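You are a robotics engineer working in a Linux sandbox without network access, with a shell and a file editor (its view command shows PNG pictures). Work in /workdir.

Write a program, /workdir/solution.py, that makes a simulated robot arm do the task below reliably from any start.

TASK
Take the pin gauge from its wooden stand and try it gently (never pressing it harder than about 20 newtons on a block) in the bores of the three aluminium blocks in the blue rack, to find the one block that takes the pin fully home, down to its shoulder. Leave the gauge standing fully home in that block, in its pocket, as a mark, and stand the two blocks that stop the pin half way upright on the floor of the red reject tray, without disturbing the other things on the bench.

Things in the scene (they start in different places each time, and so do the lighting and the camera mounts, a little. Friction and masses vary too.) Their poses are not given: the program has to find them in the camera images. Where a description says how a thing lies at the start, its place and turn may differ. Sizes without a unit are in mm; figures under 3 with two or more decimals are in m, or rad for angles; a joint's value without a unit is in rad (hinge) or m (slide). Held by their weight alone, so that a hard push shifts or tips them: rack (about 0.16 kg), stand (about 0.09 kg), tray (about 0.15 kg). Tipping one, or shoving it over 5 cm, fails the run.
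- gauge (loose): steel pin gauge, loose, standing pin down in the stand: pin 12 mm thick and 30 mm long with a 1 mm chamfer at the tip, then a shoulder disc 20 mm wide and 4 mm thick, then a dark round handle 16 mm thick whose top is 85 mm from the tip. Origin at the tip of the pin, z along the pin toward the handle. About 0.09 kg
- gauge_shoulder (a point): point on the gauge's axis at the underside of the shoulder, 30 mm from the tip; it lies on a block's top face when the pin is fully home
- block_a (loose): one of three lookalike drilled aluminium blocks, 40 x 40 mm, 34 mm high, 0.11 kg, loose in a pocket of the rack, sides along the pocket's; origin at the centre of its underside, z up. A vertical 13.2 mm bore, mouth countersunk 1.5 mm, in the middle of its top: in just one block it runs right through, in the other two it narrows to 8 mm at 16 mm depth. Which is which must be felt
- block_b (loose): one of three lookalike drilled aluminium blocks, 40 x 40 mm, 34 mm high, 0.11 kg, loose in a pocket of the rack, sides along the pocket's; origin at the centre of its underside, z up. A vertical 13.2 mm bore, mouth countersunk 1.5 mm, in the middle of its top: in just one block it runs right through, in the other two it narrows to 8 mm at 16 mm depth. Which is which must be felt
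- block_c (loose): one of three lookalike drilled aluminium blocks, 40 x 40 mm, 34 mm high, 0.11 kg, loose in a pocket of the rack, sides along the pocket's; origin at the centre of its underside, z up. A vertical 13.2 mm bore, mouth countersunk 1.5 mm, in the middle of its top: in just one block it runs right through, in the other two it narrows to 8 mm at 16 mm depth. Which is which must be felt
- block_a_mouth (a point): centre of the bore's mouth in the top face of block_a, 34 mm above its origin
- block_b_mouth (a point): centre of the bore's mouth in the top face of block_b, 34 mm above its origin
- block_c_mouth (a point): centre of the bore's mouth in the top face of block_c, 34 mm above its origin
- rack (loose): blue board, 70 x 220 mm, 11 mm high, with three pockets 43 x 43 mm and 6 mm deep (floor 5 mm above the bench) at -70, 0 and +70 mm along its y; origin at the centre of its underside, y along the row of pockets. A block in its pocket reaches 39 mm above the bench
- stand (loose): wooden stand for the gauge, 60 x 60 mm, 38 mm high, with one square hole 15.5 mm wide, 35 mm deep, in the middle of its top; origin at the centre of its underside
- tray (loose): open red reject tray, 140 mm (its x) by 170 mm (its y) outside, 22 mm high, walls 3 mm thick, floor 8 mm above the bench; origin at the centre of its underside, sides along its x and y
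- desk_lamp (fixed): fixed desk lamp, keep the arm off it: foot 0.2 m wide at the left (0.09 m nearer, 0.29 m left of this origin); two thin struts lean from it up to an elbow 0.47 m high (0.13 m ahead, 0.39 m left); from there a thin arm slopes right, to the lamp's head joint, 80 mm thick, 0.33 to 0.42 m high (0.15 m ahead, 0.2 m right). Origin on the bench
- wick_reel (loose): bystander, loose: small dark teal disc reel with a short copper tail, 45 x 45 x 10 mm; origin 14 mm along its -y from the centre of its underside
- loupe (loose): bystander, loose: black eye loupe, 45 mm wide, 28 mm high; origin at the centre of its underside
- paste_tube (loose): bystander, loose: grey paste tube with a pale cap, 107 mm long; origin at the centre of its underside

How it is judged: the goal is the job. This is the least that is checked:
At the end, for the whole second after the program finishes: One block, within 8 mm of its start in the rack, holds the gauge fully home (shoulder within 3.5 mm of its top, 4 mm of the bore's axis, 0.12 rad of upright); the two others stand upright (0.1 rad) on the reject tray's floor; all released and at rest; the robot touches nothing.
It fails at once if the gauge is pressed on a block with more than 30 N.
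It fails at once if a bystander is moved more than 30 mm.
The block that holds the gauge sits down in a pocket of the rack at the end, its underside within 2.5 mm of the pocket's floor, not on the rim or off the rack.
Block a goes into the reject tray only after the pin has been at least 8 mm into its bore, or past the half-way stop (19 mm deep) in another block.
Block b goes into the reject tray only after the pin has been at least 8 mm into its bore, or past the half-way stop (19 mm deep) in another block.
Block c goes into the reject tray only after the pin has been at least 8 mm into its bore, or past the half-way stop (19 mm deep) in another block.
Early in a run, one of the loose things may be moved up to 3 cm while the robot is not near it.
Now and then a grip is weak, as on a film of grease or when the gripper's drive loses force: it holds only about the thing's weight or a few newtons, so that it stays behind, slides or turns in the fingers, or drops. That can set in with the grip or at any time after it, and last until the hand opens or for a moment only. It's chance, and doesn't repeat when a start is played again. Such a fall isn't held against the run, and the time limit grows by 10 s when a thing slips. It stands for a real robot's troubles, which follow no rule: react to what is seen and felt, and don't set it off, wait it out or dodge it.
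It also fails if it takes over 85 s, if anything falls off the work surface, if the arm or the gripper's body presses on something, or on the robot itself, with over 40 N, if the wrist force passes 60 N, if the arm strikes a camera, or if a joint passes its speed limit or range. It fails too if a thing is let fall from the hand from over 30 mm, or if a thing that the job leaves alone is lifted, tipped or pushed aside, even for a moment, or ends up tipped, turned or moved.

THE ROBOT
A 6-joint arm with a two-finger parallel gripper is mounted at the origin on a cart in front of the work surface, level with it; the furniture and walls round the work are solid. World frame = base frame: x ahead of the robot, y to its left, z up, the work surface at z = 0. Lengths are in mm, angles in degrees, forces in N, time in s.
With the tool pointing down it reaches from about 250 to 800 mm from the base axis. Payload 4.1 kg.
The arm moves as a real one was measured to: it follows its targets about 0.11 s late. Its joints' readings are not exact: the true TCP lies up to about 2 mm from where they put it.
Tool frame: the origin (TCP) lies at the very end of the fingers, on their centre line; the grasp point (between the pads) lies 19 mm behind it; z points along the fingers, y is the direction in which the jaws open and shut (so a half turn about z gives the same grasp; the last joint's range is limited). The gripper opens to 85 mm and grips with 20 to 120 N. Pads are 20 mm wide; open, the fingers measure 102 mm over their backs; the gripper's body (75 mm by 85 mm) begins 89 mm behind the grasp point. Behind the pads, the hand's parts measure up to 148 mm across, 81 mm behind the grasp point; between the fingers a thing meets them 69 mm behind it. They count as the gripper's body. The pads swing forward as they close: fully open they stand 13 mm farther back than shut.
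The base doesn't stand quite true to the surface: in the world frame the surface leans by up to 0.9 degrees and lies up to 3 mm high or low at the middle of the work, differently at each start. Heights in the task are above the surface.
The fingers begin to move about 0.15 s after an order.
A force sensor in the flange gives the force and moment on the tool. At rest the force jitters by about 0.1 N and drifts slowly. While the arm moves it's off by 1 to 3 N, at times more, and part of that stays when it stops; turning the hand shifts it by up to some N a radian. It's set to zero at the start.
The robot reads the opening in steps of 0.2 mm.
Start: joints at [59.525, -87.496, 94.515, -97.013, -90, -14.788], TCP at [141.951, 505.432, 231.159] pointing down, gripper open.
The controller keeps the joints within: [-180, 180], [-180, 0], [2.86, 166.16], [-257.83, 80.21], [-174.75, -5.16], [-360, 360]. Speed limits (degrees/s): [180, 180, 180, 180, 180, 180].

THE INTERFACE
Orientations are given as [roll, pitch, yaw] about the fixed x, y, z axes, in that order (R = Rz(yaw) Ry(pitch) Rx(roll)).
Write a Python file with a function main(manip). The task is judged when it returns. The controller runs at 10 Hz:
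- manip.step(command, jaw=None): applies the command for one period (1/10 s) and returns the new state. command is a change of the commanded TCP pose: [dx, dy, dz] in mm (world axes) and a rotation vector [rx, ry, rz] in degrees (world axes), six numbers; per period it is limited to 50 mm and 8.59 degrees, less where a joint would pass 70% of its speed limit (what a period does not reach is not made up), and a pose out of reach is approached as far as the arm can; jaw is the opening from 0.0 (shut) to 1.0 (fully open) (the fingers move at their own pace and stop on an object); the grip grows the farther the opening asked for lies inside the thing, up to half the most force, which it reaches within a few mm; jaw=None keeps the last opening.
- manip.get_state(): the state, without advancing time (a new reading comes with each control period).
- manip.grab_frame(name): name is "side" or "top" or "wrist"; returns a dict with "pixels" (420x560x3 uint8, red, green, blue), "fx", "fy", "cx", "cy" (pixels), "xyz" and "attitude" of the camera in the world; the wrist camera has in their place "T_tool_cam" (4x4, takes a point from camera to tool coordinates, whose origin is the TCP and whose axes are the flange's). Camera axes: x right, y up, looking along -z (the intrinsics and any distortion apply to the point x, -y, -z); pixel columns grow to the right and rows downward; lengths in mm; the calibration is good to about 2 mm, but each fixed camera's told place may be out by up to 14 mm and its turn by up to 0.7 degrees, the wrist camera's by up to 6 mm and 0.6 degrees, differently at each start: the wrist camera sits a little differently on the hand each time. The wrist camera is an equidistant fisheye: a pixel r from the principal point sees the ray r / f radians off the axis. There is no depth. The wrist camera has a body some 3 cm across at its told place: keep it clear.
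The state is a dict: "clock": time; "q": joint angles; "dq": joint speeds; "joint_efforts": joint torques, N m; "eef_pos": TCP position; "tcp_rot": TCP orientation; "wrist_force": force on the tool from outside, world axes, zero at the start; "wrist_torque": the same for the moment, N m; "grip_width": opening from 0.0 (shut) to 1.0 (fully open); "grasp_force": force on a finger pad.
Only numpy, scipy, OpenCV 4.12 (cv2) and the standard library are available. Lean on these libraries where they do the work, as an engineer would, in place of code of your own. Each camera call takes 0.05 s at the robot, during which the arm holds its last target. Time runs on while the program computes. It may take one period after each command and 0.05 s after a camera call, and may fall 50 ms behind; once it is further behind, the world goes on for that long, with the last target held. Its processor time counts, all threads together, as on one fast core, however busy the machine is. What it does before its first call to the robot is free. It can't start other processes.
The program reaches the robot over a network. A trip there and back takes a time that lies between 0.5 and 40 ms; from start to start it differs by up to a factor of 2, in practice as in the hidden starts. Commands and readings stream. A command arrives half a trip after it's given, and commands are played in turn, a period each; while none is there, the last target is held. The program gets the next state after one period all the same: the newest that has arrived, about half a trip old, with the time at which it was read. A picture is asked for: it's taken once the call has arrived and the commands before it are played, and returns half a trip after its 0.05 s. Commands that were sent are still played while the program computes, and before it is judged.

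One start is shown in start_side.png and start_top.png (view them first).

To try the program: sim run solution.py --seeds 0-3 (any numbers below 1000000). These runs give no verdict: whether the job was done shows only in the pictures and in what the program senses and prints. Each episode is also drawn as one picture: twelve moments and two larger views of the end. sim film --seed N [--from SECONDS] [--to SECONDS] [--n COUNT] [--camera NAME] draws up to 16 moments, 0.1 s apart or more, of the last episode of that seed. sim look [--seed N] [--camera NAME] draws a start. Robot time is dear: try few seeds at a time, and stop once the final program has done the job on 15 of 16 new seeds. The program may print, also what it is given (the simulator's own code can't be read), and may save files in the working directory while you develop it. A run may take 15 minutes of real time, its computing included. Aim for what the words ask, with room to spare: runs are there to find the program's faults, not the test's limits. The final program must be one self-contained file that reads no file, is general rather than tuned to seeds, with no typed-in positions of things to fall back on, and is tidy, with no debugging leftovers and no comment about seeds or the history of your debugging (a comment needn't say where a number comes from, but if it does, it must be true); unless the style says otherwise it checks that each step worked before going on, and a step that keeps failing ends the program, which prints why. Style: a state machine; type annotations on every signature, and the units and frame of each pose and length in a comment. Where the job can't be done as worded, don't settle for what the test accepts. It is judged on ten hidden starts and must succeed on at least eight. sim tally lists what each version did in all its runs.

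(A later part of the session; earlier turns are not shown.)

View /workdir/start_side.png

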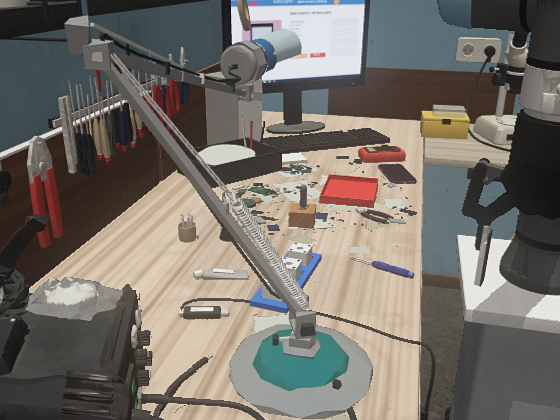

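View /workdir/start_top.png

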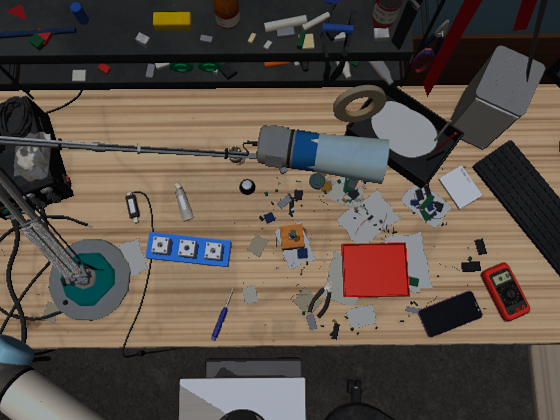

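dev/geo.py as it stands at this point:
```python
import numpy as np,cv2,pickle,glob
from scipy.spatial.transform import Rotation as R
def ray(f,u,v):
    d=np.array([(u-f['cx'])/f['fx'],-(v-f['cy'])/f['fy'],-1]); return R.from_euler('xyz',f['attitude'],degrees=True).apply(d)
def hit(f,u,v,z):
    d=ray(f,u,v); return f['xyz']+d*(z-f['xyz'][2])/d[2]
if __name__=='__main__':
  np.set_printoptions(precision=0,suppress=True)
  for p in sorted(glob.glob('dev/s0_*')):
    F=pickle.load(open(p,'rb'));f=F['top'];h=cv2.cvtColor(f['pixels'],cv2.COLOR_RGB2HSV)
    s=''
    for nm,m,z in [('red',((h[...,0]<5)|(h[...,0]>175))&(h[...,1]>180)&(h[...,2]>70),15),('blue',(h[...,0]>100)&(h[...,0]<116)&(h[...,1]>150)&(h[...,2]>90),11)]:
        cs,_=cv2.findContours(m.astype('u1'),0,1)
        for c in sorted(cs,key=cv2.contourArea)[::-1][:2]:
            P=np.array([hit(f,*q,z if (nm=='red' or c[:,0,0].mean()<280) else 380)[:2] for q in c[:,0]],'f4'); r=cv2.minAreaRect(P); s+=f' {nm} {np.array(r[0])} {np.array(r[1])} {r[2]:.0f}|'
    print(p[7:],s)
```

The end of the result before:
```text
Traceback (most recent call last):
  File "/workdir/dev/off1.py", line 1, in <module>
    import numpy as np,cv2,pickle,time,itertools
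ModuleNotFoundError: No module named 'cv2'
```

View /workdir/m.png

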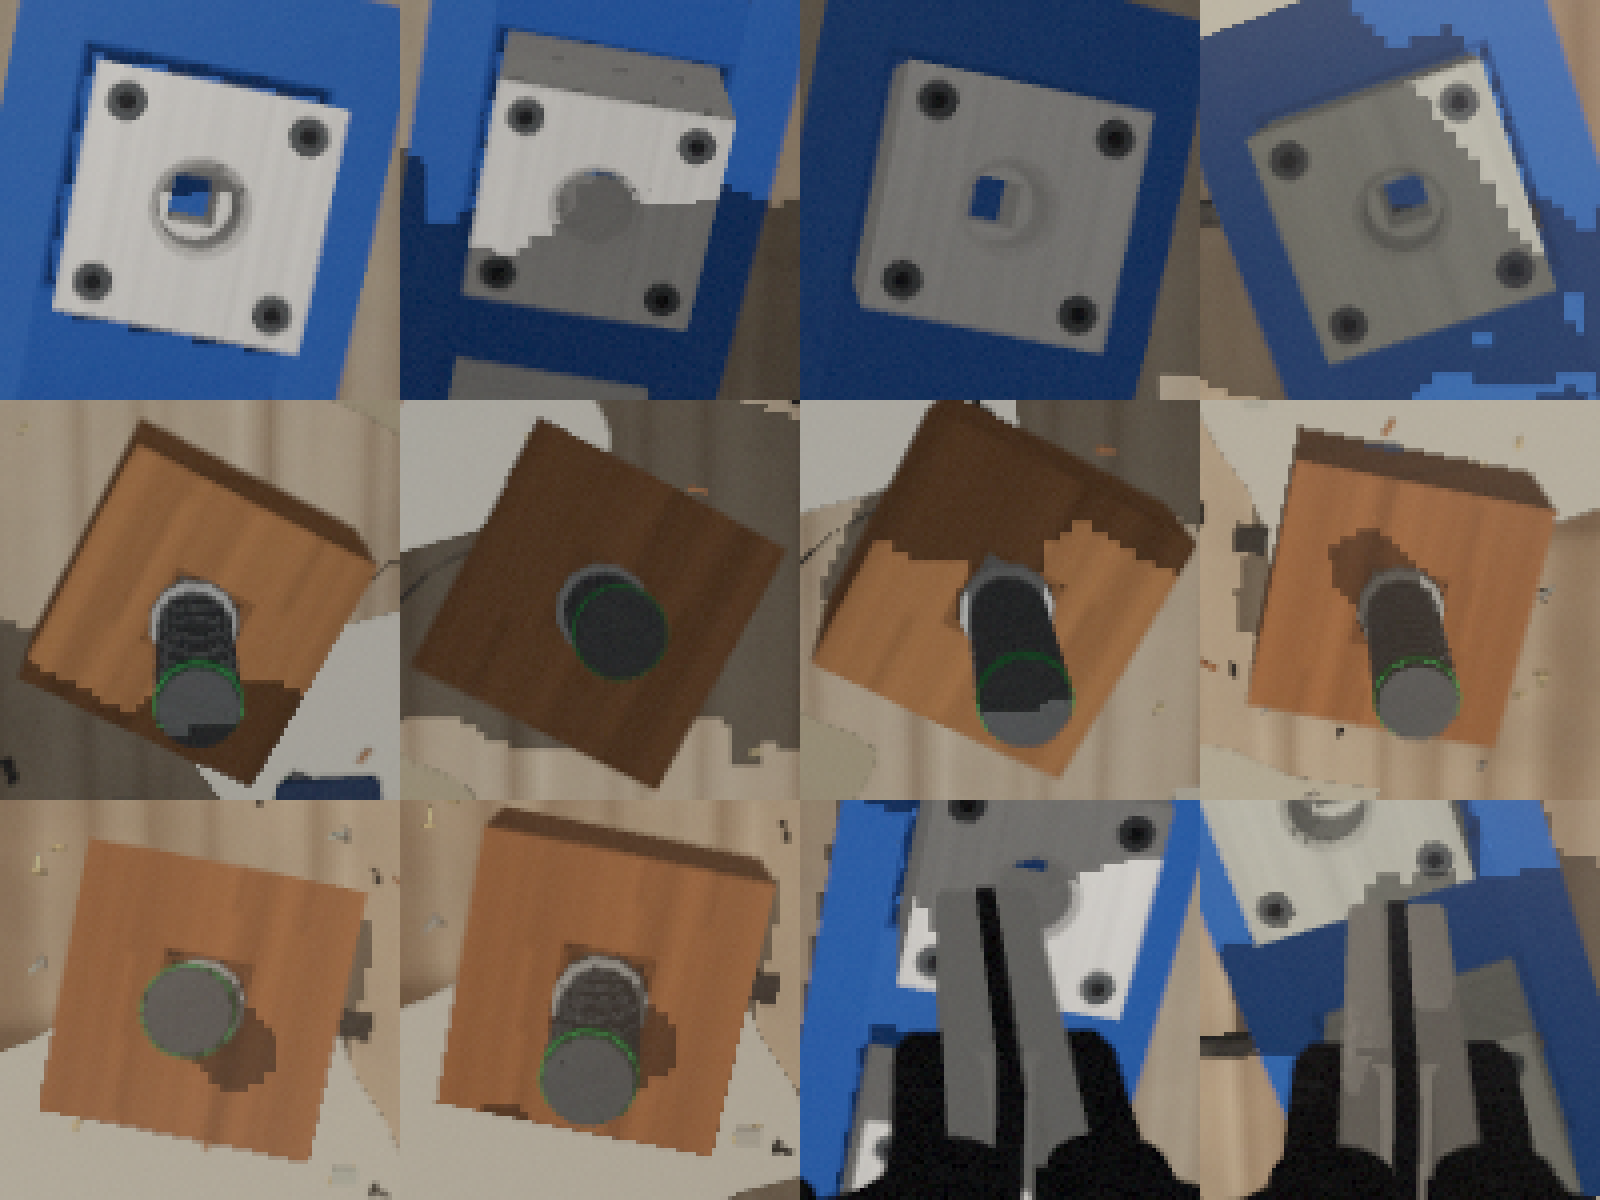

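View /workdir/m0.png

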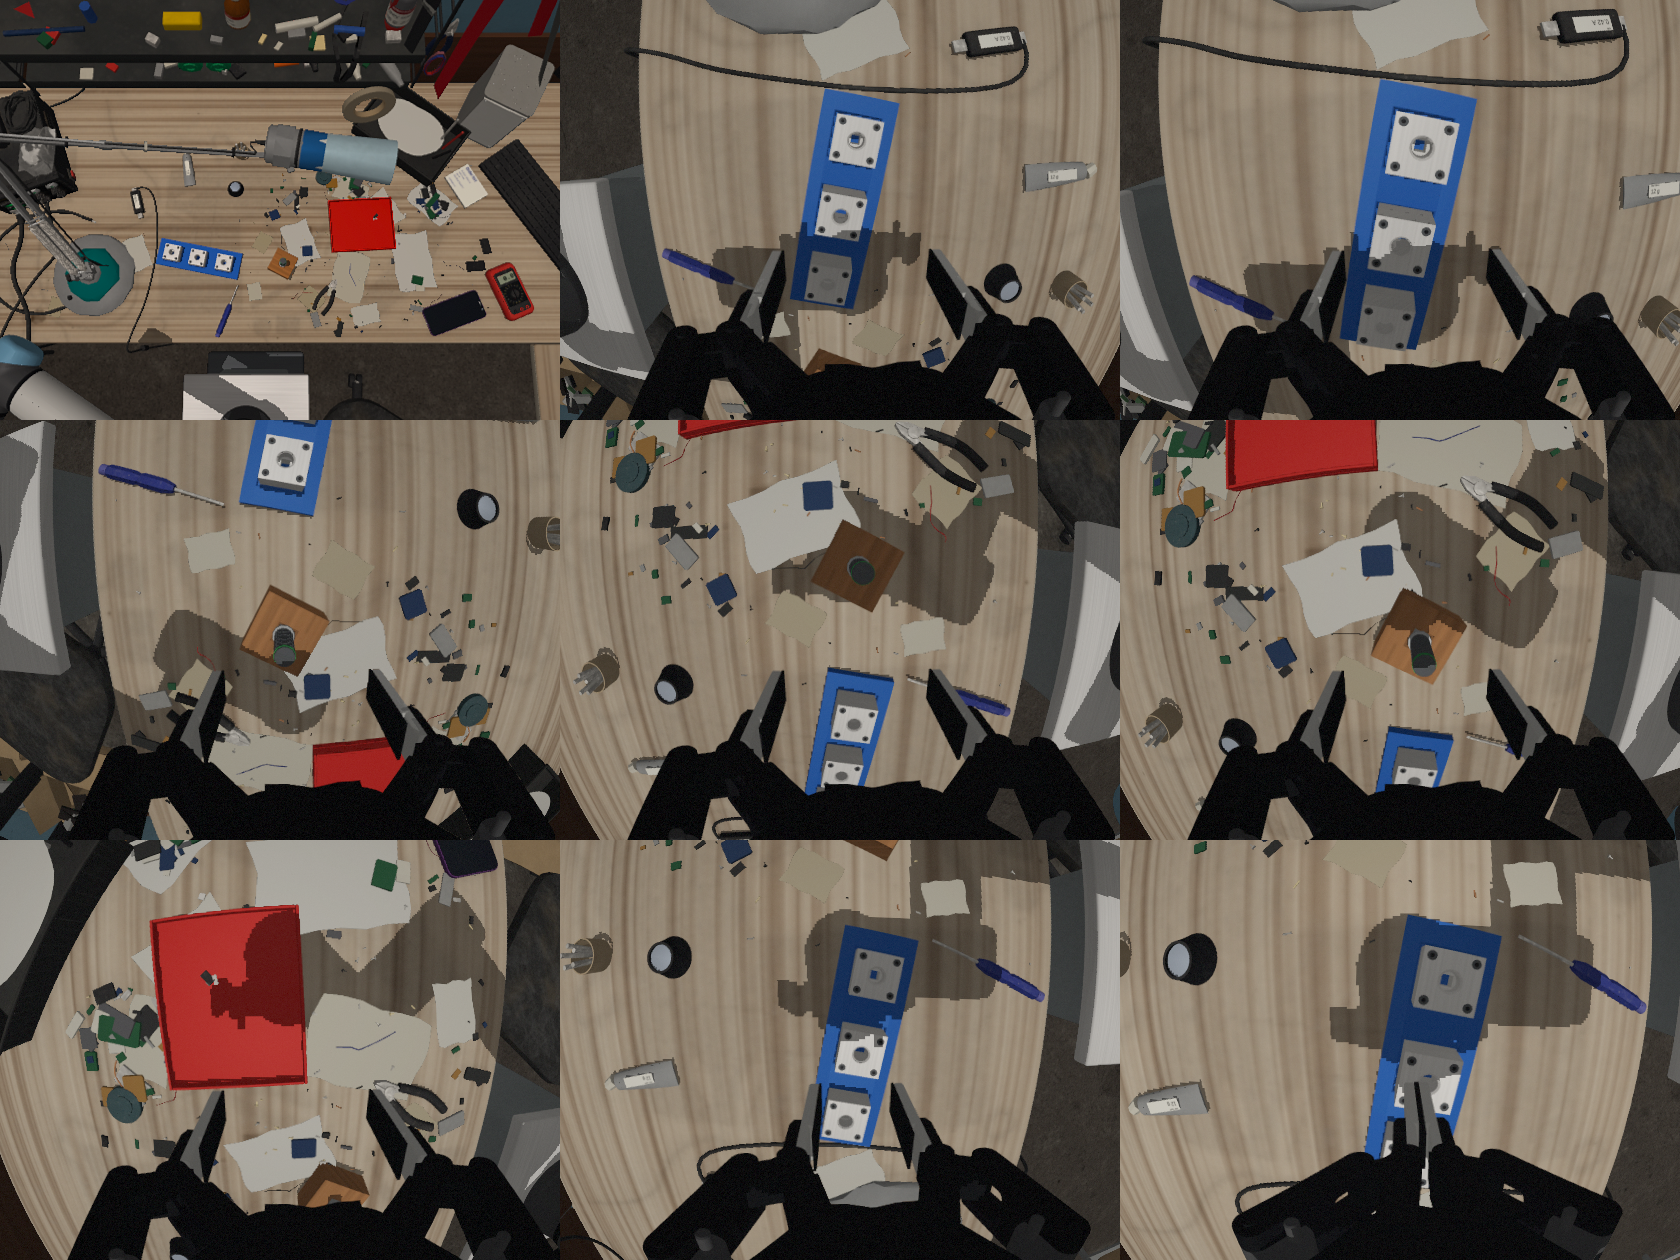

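```bash
cd /workdir; python3 dev/off1.py
```

View /workdir/m0.png

```text
1 0.026393413543701172 [array([433.3,  50.3]), array([446.08, 120.75]), array([459.69, 189.25])]
2 0.02344799041748047 [array([433.51,  49.19]), array([446.36, 120.33]), array([460.07, 189.44])]
3 0.02068328857421875 [array([432.32,  55.32])]
4 0.023933887481689453 [array([432.32,  67.17])]
7 0.019944429397583008 [array([432.94,  63.38]), array([445.53, 134.1 ]), array([459.19, 203.03])]
8 0.02002692222595215 [array([431.74,  63.44]), array([444.61, 134.69])]
[ 3.65 -1.71  0.02  0.14 -0.35 -0.4  -0.5  20.48] 
 [[433.03  58.64  46.17  -0.19]
 [445.86 127.58  46.63  -0.19]
 [459.53 194.43  47.03  -0.19]]
sd [0.27 0.17 4.   0.04 0.04 0.02 0.29 0.03 0.04 0.05 4.08 0.   0.04 0.04 4.07 0.   0.05 0.06 4.09 0.  ]
1 0 [-0.09 -0.1  -0.24 -0.03 -0.11 -0.11 -0.29  0.14]
1 1 [-0.23 -0.02 -0.24 -0.14 -0.19 -0.09 -0.23 -0.04]
1 2 [-0.17 -0.03 -0.15 -0.08 -0.17 -0.11 -0.21 -0.11]
2 0 [-0.18  0.2   0.15 -0.17  0.18  0.29  0.07 -0.31]
2 1 [ 0.13  0.31 -0.05  0.01  0.19  0.05  0.18  0.02]
2 2 [ 0.21  0.12  0.26  0.03  0.3   0.08  0.13 -0.08]
3 0 [ 0.03 -0.2   0.08  0.16  0.09  0.08 -0.02  0.01]
4 0 [0.06 0.09 0.11 0.02 0.01 0.02 0.1  0.02]
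7 0 [0.32 0.07 0.06 0.12 0.28 0.32 0.29 0.05]
7 1 [ 0.03  0.25  0.21 -0.12  0.11  0.    0.08  0.08]
7 2 [ 0.13  0.09  0.17  0.08  0.17 -0.22  0.1  -0.14]
8 0 [-0.05 -0.23 -0.49 -0.16 -0.15 -0.13 -0.36 -0.02]
8 1 [-0.32  0.2  -0.38 -0.09  0.6  -0.07 -0.45 -0.11]
1 0.018265962600708008 [array([536.87, 109.05]), array([515.01, 175.16]), array([491.53, 243.15])]
2 0.017870187759399414 [array([536.86, 109.  ]), array([514.93, 175.28]), array([491.43, 243.5 ])]
3 0.014534235000610352 []
4 0.019434690475463867 []
7 0.016332149505615234 [array([546.85, 117.89]), array([525.1 , 183.92]), array([501.6 , 252.01])]
8 0.015204668045043945 [array([546.39, 117.65]), array([524.57, 183.78])]
[ 3.    4.16  0.01  0.24 -0.18  0.05  0.29 20.49] 
 [[541.67 113.97  39.07   0.33]
 [519.83 179.68  39.27   0.33]
 [496.4  247.32  39.16   0.33]]
sd [0.47 0.74 4.   0.07 0.14 0.47 0.43 0.09 0.73 0.46 4.1  0.01 0.17 0.14 4.08 0.01 0.43 0.24 4.1  0.01]
1 0 [-0.23  0.09 -0.1   0.11 -0.18  0.06 -0.26 -0.08]
1 1 [-0.17 -0.05 -0.15  0.07 -0.27  0.05 -0.26  0.01]
1 2 [-0.08 -0.15 -0.28 -0.02 -0.18 -0.04 -0.12 -0.12]
2 0 [ 0.02 -0.07  0.06  0.11  0.19 -0.17  0.05 -0.08]
2 1 [ 0.14 -0.18  0.17  0.12  0.13  0.05  0.06 -0.07]
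2 2 [ 0.25 -0.04  0.26  0.15  0.04  0.22  0.35 -0.04]
7 0 [ 0.08  0.04  0.12 -0.09  0.24  0.02  0.23 -0.02]
7 1 [ 0.34 -0.04  0.04  0.08  0.21  0.12  0.31 -0.02]
7 2 [ 0.09 -0.06  0.16  0.16  0.15  0.05  0.19 -0.07]
8 0 [-0.11  0.05 -0.3   0.08 -0.11 -0.03 -0.23 -0.1 ]
8 1 [-0.26 -0.1  -0.17  0.04 -0.2  -0.12 -0.21  0.07]
```

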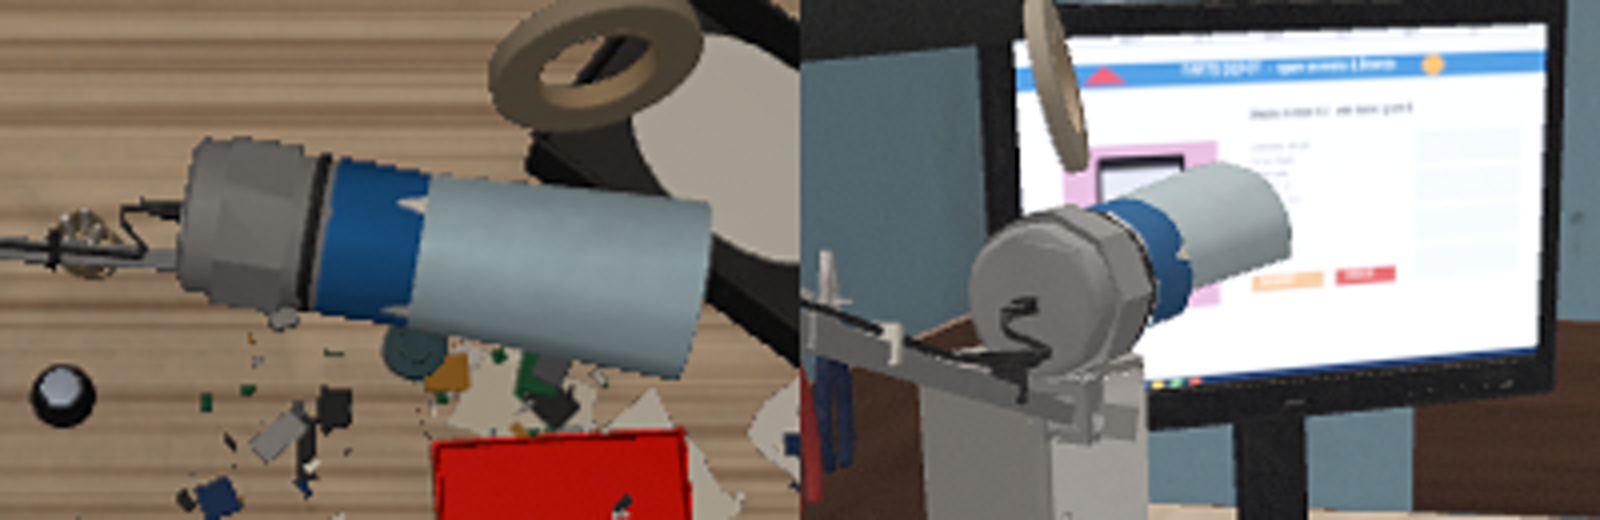

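```bash
cd /workdir; cat > dev/tri.py <<'E'
from geo import *
F=pickle.load(open('dev/f0.pkl','rb'))
def tri(a,b):
    d1=ray(F['top'],*a);d2=ray(F['side'],*b);t=np.linalg.lstsq(np.c_[d1,-d2],F['side']['xyz']-F['top']['xyz'],rcond=None)[0]
    print((F['top']['xyz']+d1*t[0]).round(),(F['side']['xyz']+d2*t[1]).round())
tri((390,184.5),(292,64));tri((265,146),(227,74));tri((322,171),(268,72));tri((395,162),(283,43))
print(hit(F['top'],93,275,20))
E
python3 dev/tri.py
```

```text
[ 567. -318.  351.] [ 561. -319.  350.]
[650. -59. 362.] [647. -60. 361.]
[ 598. -178.  352.] [ 588. -180.  349.]
[ 600. -320.  403.] [ 585. -323.  400.]
[412.85568675 404.84592655  20.        ]
```

```bash
cd /workdir; cat > dev/col.py <<'E'
from geo import *
ims=[]
for p in sorted(glob.glob('dev/s0_*')):
    f=pickle.load(open(p,'rb'))['top'];h=cv2.cvtColor(f['pixels'],cv2.COLOR_RGB2HSV)
    s=f"bench {np.median(h[200:320,100:400].reshape(-1,3),0)}"
    for nm,m,z in [('or',(h[...,0]>7)&(h[...,0]<19)&(h[...,1]>160)&(h[...,2]>40),38),('bl',(h[...,0]>98)&(h[...,0]<120)&(h[...,1]>130)&(h[...,2]>40),11),('rd',((h[...,0]<6)|(h[...,0]>173))&(h[...,1]>150)&(h[...,2]>40),20)]:
        cs,_=cv2.findContours(cv2.morphologyEx(m.astype('u1'),cv2.MORPH_OPEN,np.ones((2,2))),0,1)
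        s+='\n   '+nm
        for c in sorted(cs,key=cv2.contourArea)[::-1][:3]:
            P=np.array([hit(f,*q,z)[:2] for q in c[:,0]],'f4'); r=cv2.minAreaRect(P);k=np.zeros(m.shape,'u1');cv2.drawContours(k,[c],0,1,-1)
            s+=f' {np.array(r[0]).round()} {np.array(r[1]).round()} {np.median(h[(k>0)&m],0)}|'
    print(s)
E
python3 dev/col.py
```

```text
bench [ 15.  81. 136.]
   or [ 516. -138.] [58. 62.] [ 14. 184. 129.]| [1151.   44.] [58. 69.] [ 12. 235.  50.]| [ 623. -227.] [22. 27.] [ 17. 198. 121.]|
   bl [446.  67.] [218.  70.] [108. 227. 143.]| [ 728. -175.] [ 64. 110.] [104.  211.  102.5]| [1097. -280.] [88. 29.] [110. 177.  97.]|
   rd [ 405. -353.] [170. 141.] [  1. 247. 152.]| [ 341. -685.] [141.  80.] [  1. 213. 132.]| [1059. -606.] [ 49. 383.] [178. 240.  70.]|
bench [ 16.  91. 157.]
   or [ 493. -146.] [60. 58.] [ 14. 194. 140.]| [1162.   32.] [61. 68.] [ 12. 243.  59.]| [ 636. -229.] [24. 20.] [ 18. 179. 102.]|
   bl [503.  71.] [218.  69.] [108. 207. 170.]| [ 741. -178.] [ 64. 106.] [104. 223. 105.]| [1096. -283.] [88. 27.] [110. 190. 104.]|
   rd [ 525. -352.] [140. 168.] [  2. 223. 166.]| [ 350. -678.] [138.  79.] [  2. 218. 124.]| [1115. -810.] [ 38. 119.] [179. 243.  44.]|
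bench [ 15.  76. 144.]
   or [ 506. -153.] [58. 61.] [ 14. 177. 133.]| [1149.   37.] [73. 57.] [ 13. 231.  62.]| [ 977. -105.] [57.  9.] [ 10. 237. 114.]|
   bl [495.  30.] [ 70. 219.] [108. 187. 163.]| [ 739. -185.] [ 64. 111.] [105. 208. 106.]| [1097. -287.] [88. 29.] [110. 176. 110.]|
   rd [ 534. -386.] [172. 143.] [  1. 231. 178.]| [ 357. -698.] [141.  81.] [  1. 209. 123.]| [1047. -607.] [ 46. 339.] [178. 234.  60.]|
bench [ 16. 100. 160.]
   or [ 455. -165.] [60. 60.] [ 14. 193. 162.]| [1173.   25.] [68. 70.] [ 12. 243.  63.]| [ 641. -235.] [27. 20.] [ 18. 178. 106.]|
   bl [435.  77.] [ 70. 219.] [108. 195. 158.]| [ 747. -188.] [ 64. 109.] [104. 223. 109.]| [1113. -297.] [89. 23.] [110.  189.  104.5]|
   rd [ 480. -351.] [142. 171.] [  2. 227. 171.]| [ 354. -695.] [140.  80.] [  2. 219. 136.]| [1037. -604.] [ 41. 294.] [179. 241.  54.]|
bench [ 15.  81. 131.]
   or [468. -74.] [58. 62.] [ 14. 186. 121.]| [1154.   38.] [60. 22.] [ 12. 243.  46.]| [ 646. -227.] [24. 19.] [ 17. 189.  97.]|
   bl [494. 145.] [221.  71.] [109. 217. 153.]| [ 745. -180.] [ 65. 109.] [105. 222.  94.]| [1110. -289.] [90. 27.] [110. 191.  94.]|
   rd [ 502. -360.] [142. 170.] [  2. 223. 158.]| [ 364. -682.] [140.  78.] [  1. 218. 108.]| [1122. -836.] [31. 99.] [179. 243.  43.]|
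bench [ 16.  84. 149.]
   or [ 423. -111.] [58. 61.] [ 14. 186. 143.]| [1174.   51.] [68. 52.] [ 13. 238.  59.]| [ 655. -225.] [25. 17.] [ 17. 201. 128.]|
   bl [530.  90.] [222.  71.] [109. 198. 161.]| [ 756. -171.] [ 64. 110.] [104. 209. 106.]| [1119. -274.] [89. 28.] [110.  174.  104.5]|
   rd [ 571. -291.] [171. 144.] [  1. 252. 164.]| [ 366. -682.] [140.  80.] [  2. 215. 142.]| [1054. -586.] [ 45. 320.] [178. 239.  80.]|
bench [ 16.  84. 148.]
   or [ 494. -165.] [57. 62.] [ 14. 190. 147.]| [1176.   48.] [32. 67.] [ 12. 240.  51.]| [1007.  -95.] [12. 68.] [ 11. 245. 105.]|
   bl [510.  92.] [ 71. 218.] [108. 190. 164.]| [ 763. -169.] [ 64. 108.] [105. 219. 106.]| [1128.  594.] [ 10. 218.] [109. 167.  57.]|
   rd [ 466. -354.] [141. 171.] [  1. 223. 177.]| [ 368. -682.] [141.  81.] [  2. 216. 127.]| [1102. -600.] [ 48. 400.] [179. 239.  47.]|
bench [ 15.  75. 134.]
   or [ 473. -136.] [54. 53.] [ 14. 164. 142.]| [1150.   58.] [32. 67.] [ 12. 234.  50.]| [982. -92.] [ 9. 65.] [  9.  224.5  93. ]|
   bl [431.  43.] [220.  70.] [110. 178. 156.]| [ 750. -173.] [64. 96.] [108. 166.  98.]| [1104. -266.] [88. 28.] [111. 188.  91.]|
   rd [ 514. -326.] [171. 143.] [  2. 196. 151.]| [ 360. -696.] [141.  79.] [  2. 196. 119.]| [1059. -586.] [ 43. 341.] [179. 238.  44.]|
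bench [ 15.  86. 155.]
   or [492. -78.] [60. 58.] [ 13. 170. 157.]| [1150.   42.] [70. 63.] [ 13. 235.  73.]| [ 639. -222.] [25. 22.] [ 16. 188. 138.]|
   bl [482. 120.] [220.  69.] [109. 177. 161.]| [ 737. -170.] [ 63. 109.] [105. 186. 111.]| [1153.  472.] [77. 29.] [110. 178.  63.]|
   rd [ 506. -324.] [141. 171.] [  1. 217. 187.]| [ 353. -675.] [140.  80.] [  1. 212. 129.]| [1038. -588.] [ 47. 336.] [178. 237.  71.]|
bench [ 16.  81. 143.]
   or [434. -96.] [59. 60.] [ 13. 179. 137.]| [1170.   27.] [72. 54.] [ 13. 233.  64.]| [ 647. -229.] [27. 22.] [ 17. 197. 124.]|
   bl [452. 126.] [222.  70.] [108. 209. 156.]| [ 748. -183.] [ 64. 111.] [104. 207. 106.]| [1178.  464.] [79. 30.] [110. 181.  55.]|
   rd [ 539. -309.] [143. 171.] [  2. 244. 176.]| [ 357. -685.] [140.  80.] [  1. 210. 136.]| [1060. -624.] [ 50. 363.] [178. 235.  78.]|
bench [ 16.  83. 157.]
   or [ 514. -156.] [62. 59.] [ 14. 182. 161.]| [1137.   40.] [67. 70.] [ 13. 242.  61.]| [ 626. -223.] [26. 22.] [ 18. 183. 106.]|
   bl [430. 146.] [219.  69.] [107. 210. 177.]| [ 723. -173.] [ 64. 108.] [105. 224. 113.]| [1075. -280.] [89. 25.] [110. 191. 110.]|
   rd [ 510. -353.] [170. 141.] [  2. 224. 172.]| [ 340. -677.] [138.  79.] [  2. 214. 134.]| [1019. -596.] [ 45. 327.] [179. 239.  48.]|
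bench [ 16.  95. 144.]
   or [ 462. -162.] [58. 62.] [ 13. 193. 128.]| [1120.   60.] [67. 24.] [ 12. 236.  50.]| [1052. -661.] [75.  6.] [ 11. 168.  58.]|
   bl [505. 195.] [ 71. 218.] [107. 219. 147.]| [ 726. -157.] [ 63. 109.] [103. 207.  97.]| [1081. -261.] [87. 26.] [109.  173.   98.5]|
   rd [ 442. -375.] [140. 172.] [  2. 248. 185.]| [ 347. -664.] [139.  79.] [  2.  218.  118.5]| [1014. -570.] [ 46. 301.] [179. 237.  57.]|
```

```bash
cd /workdir; cat > dev/core.py <<'E'
from __future__ import annotations

import itertools
from dataclasses import dataclass
from typing import Any, Callable

import cv2
import numpy as np
from scipy.optimize import least_squares
from scipy.spatial.transform import Rotation

Array = np.ndarray
UP = np.array([0.0, 0.0, 1.0])
SCREW_RADIUS = 20.5
RING_RADIUS = 8.4

class Failure(Exception):
    pass

def heading(yaw: float) -> Array:
    return np.array([np.cos(np.radians(yaw)), np.sin(np.radians(yaw)), 0.0])

def tool_rotation(pitch, yaw):
    return Rotation.from_euler("xyz", [180.0, pitch, yaw], degrees=True)

class Arm:
    def __init__(self, manip):
        self.manip = manip
        self.state = manip.get_state()
        self.target = np.r_[self.state["eef_pos"], self.state["tcp_rot"][1:]]
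    def step(self, target, jaw=None):
        turn = tool_rotation(*target[3:]) * tool_rotation(*self.target[3:]).inv()
        self.state = self.manip.step(np.r_[target[:3] - self.target[:3], turn.as_rotvec(degrees=True)], jaw)
        self.target = target
    def wait(self, periods, jaw=None):
        for _ in range(periods):
            self.step(self.target, jaw)
    def move(self, pos, yaw=None, pitch=None, jaw=None, speed=400.0):
        start = self.target
        goal = np.r_[pos, start[3] if pitch is None else pitch, start[4] if yaw is None else yaw]
        length, angle = np.linalg.norm((goal - start)[:3]), np.linalg.norm((goal - start)[3:])
        for count in itertools.count(1):
            ramp = np.minimum(np.arange(1, count + 1), 3)
            shares = np.minimum(ramp, ramp[::-1]) / np.minimum(ramp, ramp[::-1]).sum()
            if max(shares) * length <= speed / 10 and max(shares) * angle <= 8.3 and shares[0] * length <= speed / 35 and shares[0] * angle <= 3:
                break
        for done in np.cumsum(shares):
            self.step(start + done * (goal - start), jaw)

class View:
    def __init__(self, frame, state, mount):
        self.frame, self.pixels = frame, frame["pixels"]
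        self.tool_rot = Rotation.from_euler("xyz", state["tcp_rot"], degrees=True).as_matrix()
        self.tcp = np.array(state["eef_pos"])
        self.set_mount(mount)
    def set_mount(self, mount):
        told = self.frame["T_tool_cam"]
        self.rot = self.tool_rot @ told[:3, :3] @ cv2.Rodrigues(np.radians(mount[3:6]))[0]
        self.eye = self.tcp + self.tool_rot @ (told[:3, 3] + mount[:3])
        self.focal = self.frame["fx"] * (1 + mount[6] / 100)
    def project(self, points):
        local = (points - self.eye) @ self.rot
        off = np.hypot(local[..., 0], local[..., 1]) + 1e-9
        scale = self.focal * np.arctan2(off, -local[..., 2]) / off
        return np.stack([self.frame["cx"] + scale * local[..., 0], self.frame["cy"] - scale * local[..., 1]], -1)
    def on_plane(self, pixels, z):
        x, y = (pixels[..., 0] - self.frame["cx"]) / self.focal, (self.frame["cy"] - pixels[..., 1]) / self.focal
        off = np.hypot(x, y)
        rays = np.stack([x * np.sinc(off / np.pi), y * np.sinc(off / np.pi), -np.cos(off)], -1) @ self.rot.T
        return self.eye + rays * (z - self.eye[2]) / rays[..., 2:]
    def rectify(self, centre, reach):
        ticks = np.arange(-reach, reach, 0.5)
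        x, y = np.meshgrid(centre[0] + ticks, centre[1] + ticks)
        grid = np.dstack([x, y, np.full_like(x, centre[2])])
        return cv2.remap(self.pixels, self.project(grid).astype(np.float32), None, cv2.INTER_CUBIC), grid

def find_board(frame, hues, size, z):
    hsv = cv2.cvtColor(frame["pixels"], cv2.COLOR_RGB2HSV)
    in_hue = ((hsv[..., 0].astype(int) - hues[0]) % 180 <= hues[1] - hues[0]) & (hsv[..., 2] > 35)
    rot = Rotation.from_euler("xyz", frame["attitude"], degrees=True)
    best, best_misfit = None, 0.25
    for saturation in (120, 140, 160, 180):
        mask = cv2.morphologyEx((in_hue & (hsv[..., 1] > saturation)).astype(np.uint8), cv2.MORPH_OPEN, np.ones((3, 3)))
        for contour in cv2.findContours(mask, cv2.RETR_EXTERNAL, cv2.CHAIN_APPROX_SIMPLE)[0]:
            if cv2.contourArea(contour) < 100:
                continue
            u, v = contour[:, 0].T
            rays = rot.apply(np.c_[(u - frame["cx"]) / frame["fx"], (frame["cy"] - v) / frame["fy"], -np.ones(len(u))])
            outline = frame["xyz"] + rays * (z - frame["xyz"][2]) / rays[:, 2:]
            centre, sides, angle = cv2.minAreaRect(outline[:, :2].astype(np.float32))
            misfit = np.abs(np.sort(sides) / size - 1).sum()
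            if misfit < best_misfit and np.hypot(*centre) < 800:
                best_misfit = misfit
                best = np.r_[centre, z], (angle + (90 if sides[1] > sides[0] else 0)) % 180
    return best

def find_screws(view, centre, reach):
    image, grid = view.rectify(centre, reach)
    shade = np.log(image[..., 1].astype(np.float32) + 10)
    fine = cv2.GaussianBlur(shade, (0, 0), 1.5)
    contrast = cv2.erode(fine, cv2.circle(np.zeros((19, 19), np.uint8), (9, 9), 8, 1)) - fine
    blob = cv2.GaussianBlur(shade, (0, 0), 4) - cv2.GaussianBlur(shade, (0, 0), 2)
    peaks = (blob == cv2.dilate(blob, np.ones((7, 7)))) & (contrast > 0.2)
    row, col = np.array(np.nonzero(peaks[1:-1, 1:-1])) + 1
    dots = grid[row, col]
    for axis, (before, after) in enumerate([(blob[row, col - 1], blob[row, col + 1]), (blob[row - 1, col], blob[row + 1, col])]):
        dots[:, axis] += 0.25 * (before - after) / (before + after - 2 * blob[row, col] - 1e-9)
    squares = []
    for i, j in itertools.combinations(range(len(dots)), 2):
        half = (dots[j] - dots[i]) / 2
        if abs(np.linalg.norm(half) - SCREW_RADIUS) > 1.5:
            continue
        middle, across = dots[i] + half, np.cross(UP, half)
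        left, right = (np.linalg.norm(dots - middle - sign * across, axis=1) for sign in (1, -1))
        if max(left.min(), right.min()) < 1.5 and i < min(left.argmin(), right.argmin()):
            squares.append(dots[[i, right.argmin(), j, left.argmin()]])
    return squares
E
cat > dev/e2.py <<'E'
import pickle
def greenness(image):
    r,g,b=cv2.split(image.astype(np.float32))
    return np.clip((g-np.maximum(r,b))/(g+20),0,0.3)
def find_ring(view,centre,reach):
    image,grid=view.rectify(centre,reach+12)
    g=greenness(image); y,x=np.mgrid[-24:25,-24:25]*0.5; rr=np.hypot(x,y)
    k=(abs(rr-RING_RADIUS)<0.7).astype('f4');k/=k.sum(); o=((abs(rr-RING_RADIUS)>1.8)&(rr<12)).astype('f4');k-=2*o/o.sum()
    s=cv2.filter2D(g,-1,k);r,c=np.unravel_index(s.argmax(),s.shape);p=grid[r,c]
    m=(abs(np.linalg.norm(grid-p,axis=2)-RING_RADIUS)<2)&(g>0.07)
    return p,s.max(),view.project(grid[m]),g[m]
def main(manip):
    np.set_printoptions(precision=2,suppress=True,linewidth=200)
    arm=Arm(manip);mount=np.zeros(7);L=[]
    top=manip.grab_frame('top')
    rack,yaw=find_board(top,(98,120),(70,220),11);stand,_=find_board(top,(8,18),(60,60),38)
    def look(tag):
        arm.wait(3);f=manip.grab_frame('wrist');s=manip.get_state();L.append((tag,f,s));return View(f,s,mount)
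    C=np.r_[rack[:2],39];obs=[];u=heading(yaw)
    for back,h,turn,pitch in[(40,90,0,0),(45,45,-90,-22),(45,50,-180,0)]:
        arm.move(C-back*heading(yaw+turn)+h*UP,yaw+turn,pitch)
        v=look('cal');sq=find_screws(v,C,130);print(arm.state['clock'],len(sq))
        if turn==0:C=np.mean(sq,(0,1))
        for q in sq:
            m=q.mean(0);q=q[np.argsort((np.degrees(np.arctan2(*(q-m)[:,1::-1].T))-yaw)%360)]
            obs.append((v,int(round((m-C)@u/70))+1,v.project(q)))
    def res(x):
        r=[]
        for v,b,uv in obs:
            v.set_mount(x[:7]);X,Y,Z,a=x[7+4*b:11+4*b];an=np.radians(a+np.array([45,135,225,315]))
            r.append((v.project(np.c_[X+20.5*np.cos(an),Y+20.5*np.sin(an),[Z]*4])-uv).ravel())
        return np.r_[np.concatenate(r)/0.2,x[:7]/[4,4,4,.4,.4,.4,.5]]
    s=least_squares(res,np.r_[np.zeros(7),np.ravel([[*(C+70*k*u),yaw] for k in(-1,0,1)])],loss='soft_l1')
    mount=s.x[:7];B=s.x[7:].reshape(3,4);print(mount,'\n',B,np.std(s.fun)*.2,manip.get_state()['clock'])
    print('sd',np.sqrt(np.diag(np.linalg.inv(s.jac.T@s.jac))))
    bench=B[:,2].mean()-39
    G=stand+np.r_[B[1,:2]-rack[:2],0];G[2]=bench+90
    Y=yaw-180;fw=heading(Y)
    arm.move([*arm.target[:2],G[2]+25]);arm.move(G-75*fw+25*UP);v1=look('g1');p,sc,uv1,w1=find_ring(v1,G,45);print(p,sc,G)
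    G=p
    arm.move(G+15*UP,jaw=0.55);v2=look('g2');p,sc,uv2,w2=find_ring(v2,G,15);print(p,sc)
    def rr(x): return np.concatenate([(np.linalg.norm(v.on_plane(uv,x[2])-x[:3],axis=1)-x[3])*np.sqrt(w/w.sum()) for v,uv,w in[(v1,uv1,w1),(v2,uv2,w2)]])
    x=least_squares(rr,np.r_[G,8.4]).x;print('ring',x,'over bench',x[2]-bench);G=x[:3]
    arm.move(G-27*UP,speed=150);look('pre')
    for i in range(12): arm.wait(1,0.0);print(arm.state['grip_width']*85,arm.state['grasp_force'],arm.state['wrist_force'])
    look('held');arm.move(G+15*UP,speed=150);look('up')
    tip=55.
    for b in (0,1):
        P=B[b,:3];arm.move(P+(tip+10)*UP,speed=250);v=look('hover');print([q.mean(0)-B[np.argmin(np.linalg.norm(B[:,:3]-q.mean(0),axis=1)),:3] for q in find_screws(v,B[1,:3],110)])
        arm.move(P+(tip+4)*UP);arm.wait(2);f0=arm.state['wrist_force'].copy();home=True
        while arm.target[2]>P[2]+tip-35:
            arm.step(arm.target-np.r_[0,0,0.5,0,0]);f=arm.state['wrist_force']-f0;print('  d %.2f %.2f'%(P[2]+tip-arm.target[2],P[2]+tip-arm.state['eef_pos'][2]),f)
            if f[2]>3:break
        for i in range(4):arm.wait(1);print('  w %.2f %.2f'%(P[2]+tip-arm.target[2],P[2]+tip-arm.state['eef_pos'][2]),arm.state['wrist_force']-f0)
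        look('in');arm.move(P+(tip+10)*UP,speed=150)
    pickle.dump((L,mount,B,G),open('/workdir/dev/e2_%d.pkl'%int(top['xyz'][0]*1000),'wb'))
E
cat dev/core.py dev/e2.py > dev/run.py; sim run dev/run.py --seeds 0
```

```text
seed 0: ran (30.09 s, 0.16 s of it while the program computed)
  peaks (forces smoothed over 0.04 s; joint_speed as a share of its limit): {'wrist_N': 12.89, 'joint_speed': 0.54}
  printed:
    2.1667 3
    3.95 3
    5.725 3
    [ 4.02 -1.36  2.22  0.14 -0.26 -0.16  0.05] 
     [[433.25  58.58  42.54  79.21]
     [445.86 127.5   42.89  79.25]
     [459.22 194.41  43.54  79.22]] 0.10693546658790526 5.9583
    sd [0.82 0.77 1.17 0.17 0.17 0.32 0.45 0.37 0.19 0.43 0.35 0.09 0.09 0.33 0.35 0.41 0.13 0.37 0.35]
    [430.68 -95.15  93.99] 0.082850814 [427.68 -95.15  93.99]
    [430.18 -95.15  93.99] 0.10255234
    ring [430.43 -94.83  91.45   8.06] over bench 87.45544256954898
    46.85251756440282 0.0 [ -2.81 -16.38   0.06]
    44.43290398126464 0.0 [ -3.25 -16.32  -0.15]
    29.695257611241217 0.0 [ -3.04 -16.31   0.16]
    14.73764637002342 12.77037039399147 [ -3.94 -16.1    4.81]
    11.878103044496488 61.003991067409515 [ -3.13 -15.94   4.17]
    11.878103044496488 61.00011348724365 [ -3.21 -15.97   4.29]
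    11.878103044496488 60.99994048476219 [ -3.   -16.29   4.43]
    11.878103044496488 60.9995998442173 [ -3.27 -16.34   4.54]
    11.878103044496488 60.9999543428421 [ -3.17 -16.37   4.47]
    11.878103044496488 61.00020378828049 [ -3.14 -16.33   4.59]
    12.537997658079627 53.53683918714523 [ -2.83 -16.43   1.87]
    15.617505854800937 4.965626299381256 [ -2.52 -15.98   0.45]
    []
      d -3.50 -3.93 [ 0.17 -0.49 -0.3 ]
      d -3.00 -3.57 [ 0.08 -0.53 -0.42]
      d -2.50 -3.09 [ 0.52 -0.3  -0.27]
      d -2.00 -2.59 [ 0.25 -0.38  0.23]
      d -1.50 -2.09 [ 0.13  0.03 -0.21]
      d -1.00 -1.59 [ 0.06  0.17 -0.17]
      d -0.50 -1.09 [0.07 0.28 0.04]
      d 0.00 -0.60 [ 0.27 -0.15 -0.26]
      d 0.50 -0.09 [ 0.27 -0.66 -0.23]
      d 1.00 0.41 [ 0.16 -0.65  0.29]
      d 1.50 0.90 [ 0.27 -1.1  -0.57]
      d 2.00 1.41 [ 0.17 -0.65 -0.57]
      d 2.50 1.91 [ 0.47 -0.53 -0.22]
      d 3.00 2.41 [ 0.79 -1.07 -0.65]
      d 3.50 2.91 [ 0.27 -0.79 -0.26]
      d 4.00 3.42 [-0.23 -0.72  0.1 ]
      d 4.50 3.91 [-0.01 -0.93  0.53]
      d 5.00 4.40 [ 0.22 -1.03 -0.01]
      d 5.50 4.91 [ 0.49 -1.24 -0.07]
      d 6.00 5.41 [-0.18 -1.34 -0.55]
      d 6.50 5.91 [ 0.96 -0.86 -0.38]
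      d 7.00 6.42 [ 1.18 -0.75 -0.25]
      d 7.50 6.91 [ 0.49 -0.67 -0.73]
      d 8.00 7.41 [ 0.36  0.03 -0.79]
      d 8.50 7.92 [ 0.63 -0.54 -0.12]
      d 9.00 8.42 [ 0.45 -0.11 -0.54]
      d 9.50 8.91 [ 0.52 -0.32 -0.24]
      d 10.00 9.42 [-0.29 -0.52  0.26]
      d 10.50 9.92 [-0.13 -0.4  -0.12]
      d 11.00 10.42 [ 0.48 -0.34 -0.16]
      d 11.50 10.91 [ 0.32 -0.25 -0.37]
      d 12.00 11.41 [ 0.28 -0.03 -0.76]
      d 12.50 11.91 [ 0.61 -0.43 -0.58]
      d 13.00 12.41 [ 0.96 -0.88 -0.47]
      d 13.50 12.90 [ 0.41 -1.03 -0.04]
      d 14.00 13.42 [ 0.57 -0.82  0.29]
      d 14.50 13.91 [ 0.47 -1.   -0.11]
      d 15.00 14.41 [ 0.35 -0.96 -0.65]
      d 15.50 14.91 [ 0.37 -1.36 -0.39]
      d 16.00 15.41 [-0.05 -1.55 -0.74]
      d 16.50 15.90 [-0.16 -1.4  -1.39]
      d 17.00 16.41 [-0.49 -0.68 -1.25]
      d 17.50 16.75 [-1.59 -0.55  5.28]
      w 17.50 16.96 [-2.72 -0.35  9.8 ]
      w 17.50 17.00 [-2.64 -0.44 11.26]
      w 17.50 17.01 [-2.94 -0.29 11.16]
      w 17.50 17.01 [-2.92 -0.72 11.12]
    [array([0.14, 0.21, 0.35])]
      d -3.50 -3.93 [ 0.12  0.07 -0.57]
      d -3.00 -3.57 [ 0.89  0.29 -0.37]
      d -2.50 -3.09 [ 0.73  0.41 -0.24]
      d -2.00 -2.59 [ 0.31  0.52 -0.2 ]
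      d -1.50 -2.09 [-0.17  0.27 -0.24]
      d -1.00 -1.60 [-0.21  0.63 -0.18]
      d -0.50 -1.07 [ 0.1   0.52 -0.18]
      d 0.00 -0.58 [-0.01  0.68  0.21]
      d 0.50 -0.08 [-0.06  1.27 -0.18]
      d 1.00 0.42 [-0.39  0.89  0.58]
      d 1.50 0.91 [-0.49  1.52 -0.26]
      d 2.00 1.42 [ 0.13  0.95 -0.77]
      d 2.50 1.91 [-0.22  1.02 -0.46]
      d 3.00 2.41 [ 0.25  1.53 -0.45]
      d 3.50 2.91 [-0.05  0.77 -0.5 ]
      d 4.00 3.41 [-0.13  0.8  -0.03]
      d 4.50 3.92 [-0.28  0.92  0.06]
      d 5.00 4.41 [ 0.05  0.93 -0.39]
      d 5.50 4.91 [-0.29  0.78 -0.46]
      d 6.00 5.42 [-0.24  0.87 -0.3 ]
      d 6.50 5.92 [-0.1   0.99 -0.38]
      d 7.00 6.41 [-0.08  0.64  0.09]
      d 7.50 6.91 [-0.16  0.47 -0.53]
      d 8.00 7.42 [ 0.25  0.82 -0.64]
      d 8.50 7.92 [0.3  1.35 0.  ]
      d 9.00 8.41 [-0.01  0.54  0.01]
      d 9.50 8.92 [ 0.13 -0.14  0.08]
      d 10.00 9.41 [-0.6   0.37 -0.19]
      d 10.50 9.91 [-0.34  0.95 -0.18]
      d 11.00 10.42 [-0.57  0.71 -0.51]
      d 11.50 10.91 [0.   1.23 0.06]
      d 12.00 11.41 [ 0.41  0.16 -0.03]
      d 12.50 11.92 [-0.88 -0.27  0.19]
      d 13.00 12.42 [-0.41  0.21 -0.14]
      d 13.50 12.91 [-0.15  0.18 -0.74]
      d 14.00 13.41 [-0.34  0.43 -0.83]
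      d 14.50 13.92 [ 0.25  0.21 -1.11]
      d 15.00 14.42 [ 0.12  0.17 -0.58]
      d 15.50 14.92 [ 0.4  -0.04 -0.61]
      d 16.00 15.41 [ 0.24  0.03 -0.05]
      d 16.50 15.92 [-0.17  0.27 -0.11]
      d 17.00 16.42 [-0.01  0.96  0.58]
      d 17.50 16.91 [-0.75  1.05  0.14]
      d 18.00 17.41 [-1.02  0.94  0.06]
      d 18.50 17.92 [-0.82  1.05 -0.38]
      d 19.00 18.42 [-0.58  0.41 -0.26]
      d 19.50 18.91 [-0.35  0.81 -0.72]
      d 20.00 19.42 [-0.22  0.85 -0.83]
      d 20.50 19.91 [-0.26  0.56 -0.11]
      d 21.00 20.41 [ 0.05  0.53 -0.38]
      d 21.50 20.92 [ 0.18  0.95 -0.02]
      d 22.00 21.41 [0.11 0.54 0.29]
      d 22.50 21.91 [-0.27  0.55  0.52]
      d 23.00 22.41 [-0.27  0.56  0.57]
      d 23.50 22.91 [-0.38  0.83  0.36]
      d 24.00 23.41 [-0.32  0.35  0.64]
      d 24.50 23.91 [-0.08  0.31  0.55]
      d 25.00 24.42 [-0.47  0.47  0.08]
      d 25.50 24.92 [-0.26  0.5  -0.73]
      d 26.00 25.41 [-0.47  0.37 -0.02]
      d 26.50 25.91 [-0.53  0.24 -0.03]
      d 27.00 26.41 [-0.97 -0.15 -0.13]
      d 27.50 26.91 [-0.65  0.46 -0.49]
      d 28.00 27.42 [-0.48  0.13 -0.74]
      d 28.50 27.90 [-0.55  0.26 -0.45]
      d 29.00 28.40 [-0.69  0.56 -0.61]
      d 29.50 28.91 [ 0.08  0.45 -0.72]
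      d 30.00 29.41 [-0.31  0.66 -0.27]
      d 30.50 29.91 [ 0.47  0.83 -0.82]
      d 31.00 30.25 [-0.85  0.93  5.16]
      w 31.00 30.35 [-2.86  0.89 12.68]
      w 31.00 30.36 [-2.79  0.87 12.83]
      w 31.00 30.35 [-2.86  0.77 12.48]
      w 31.00 30.36 [-2.98  0.79 12.48]
seed 0 drawn, picture: /workdir/pics/film_16_0.png
1 run
```

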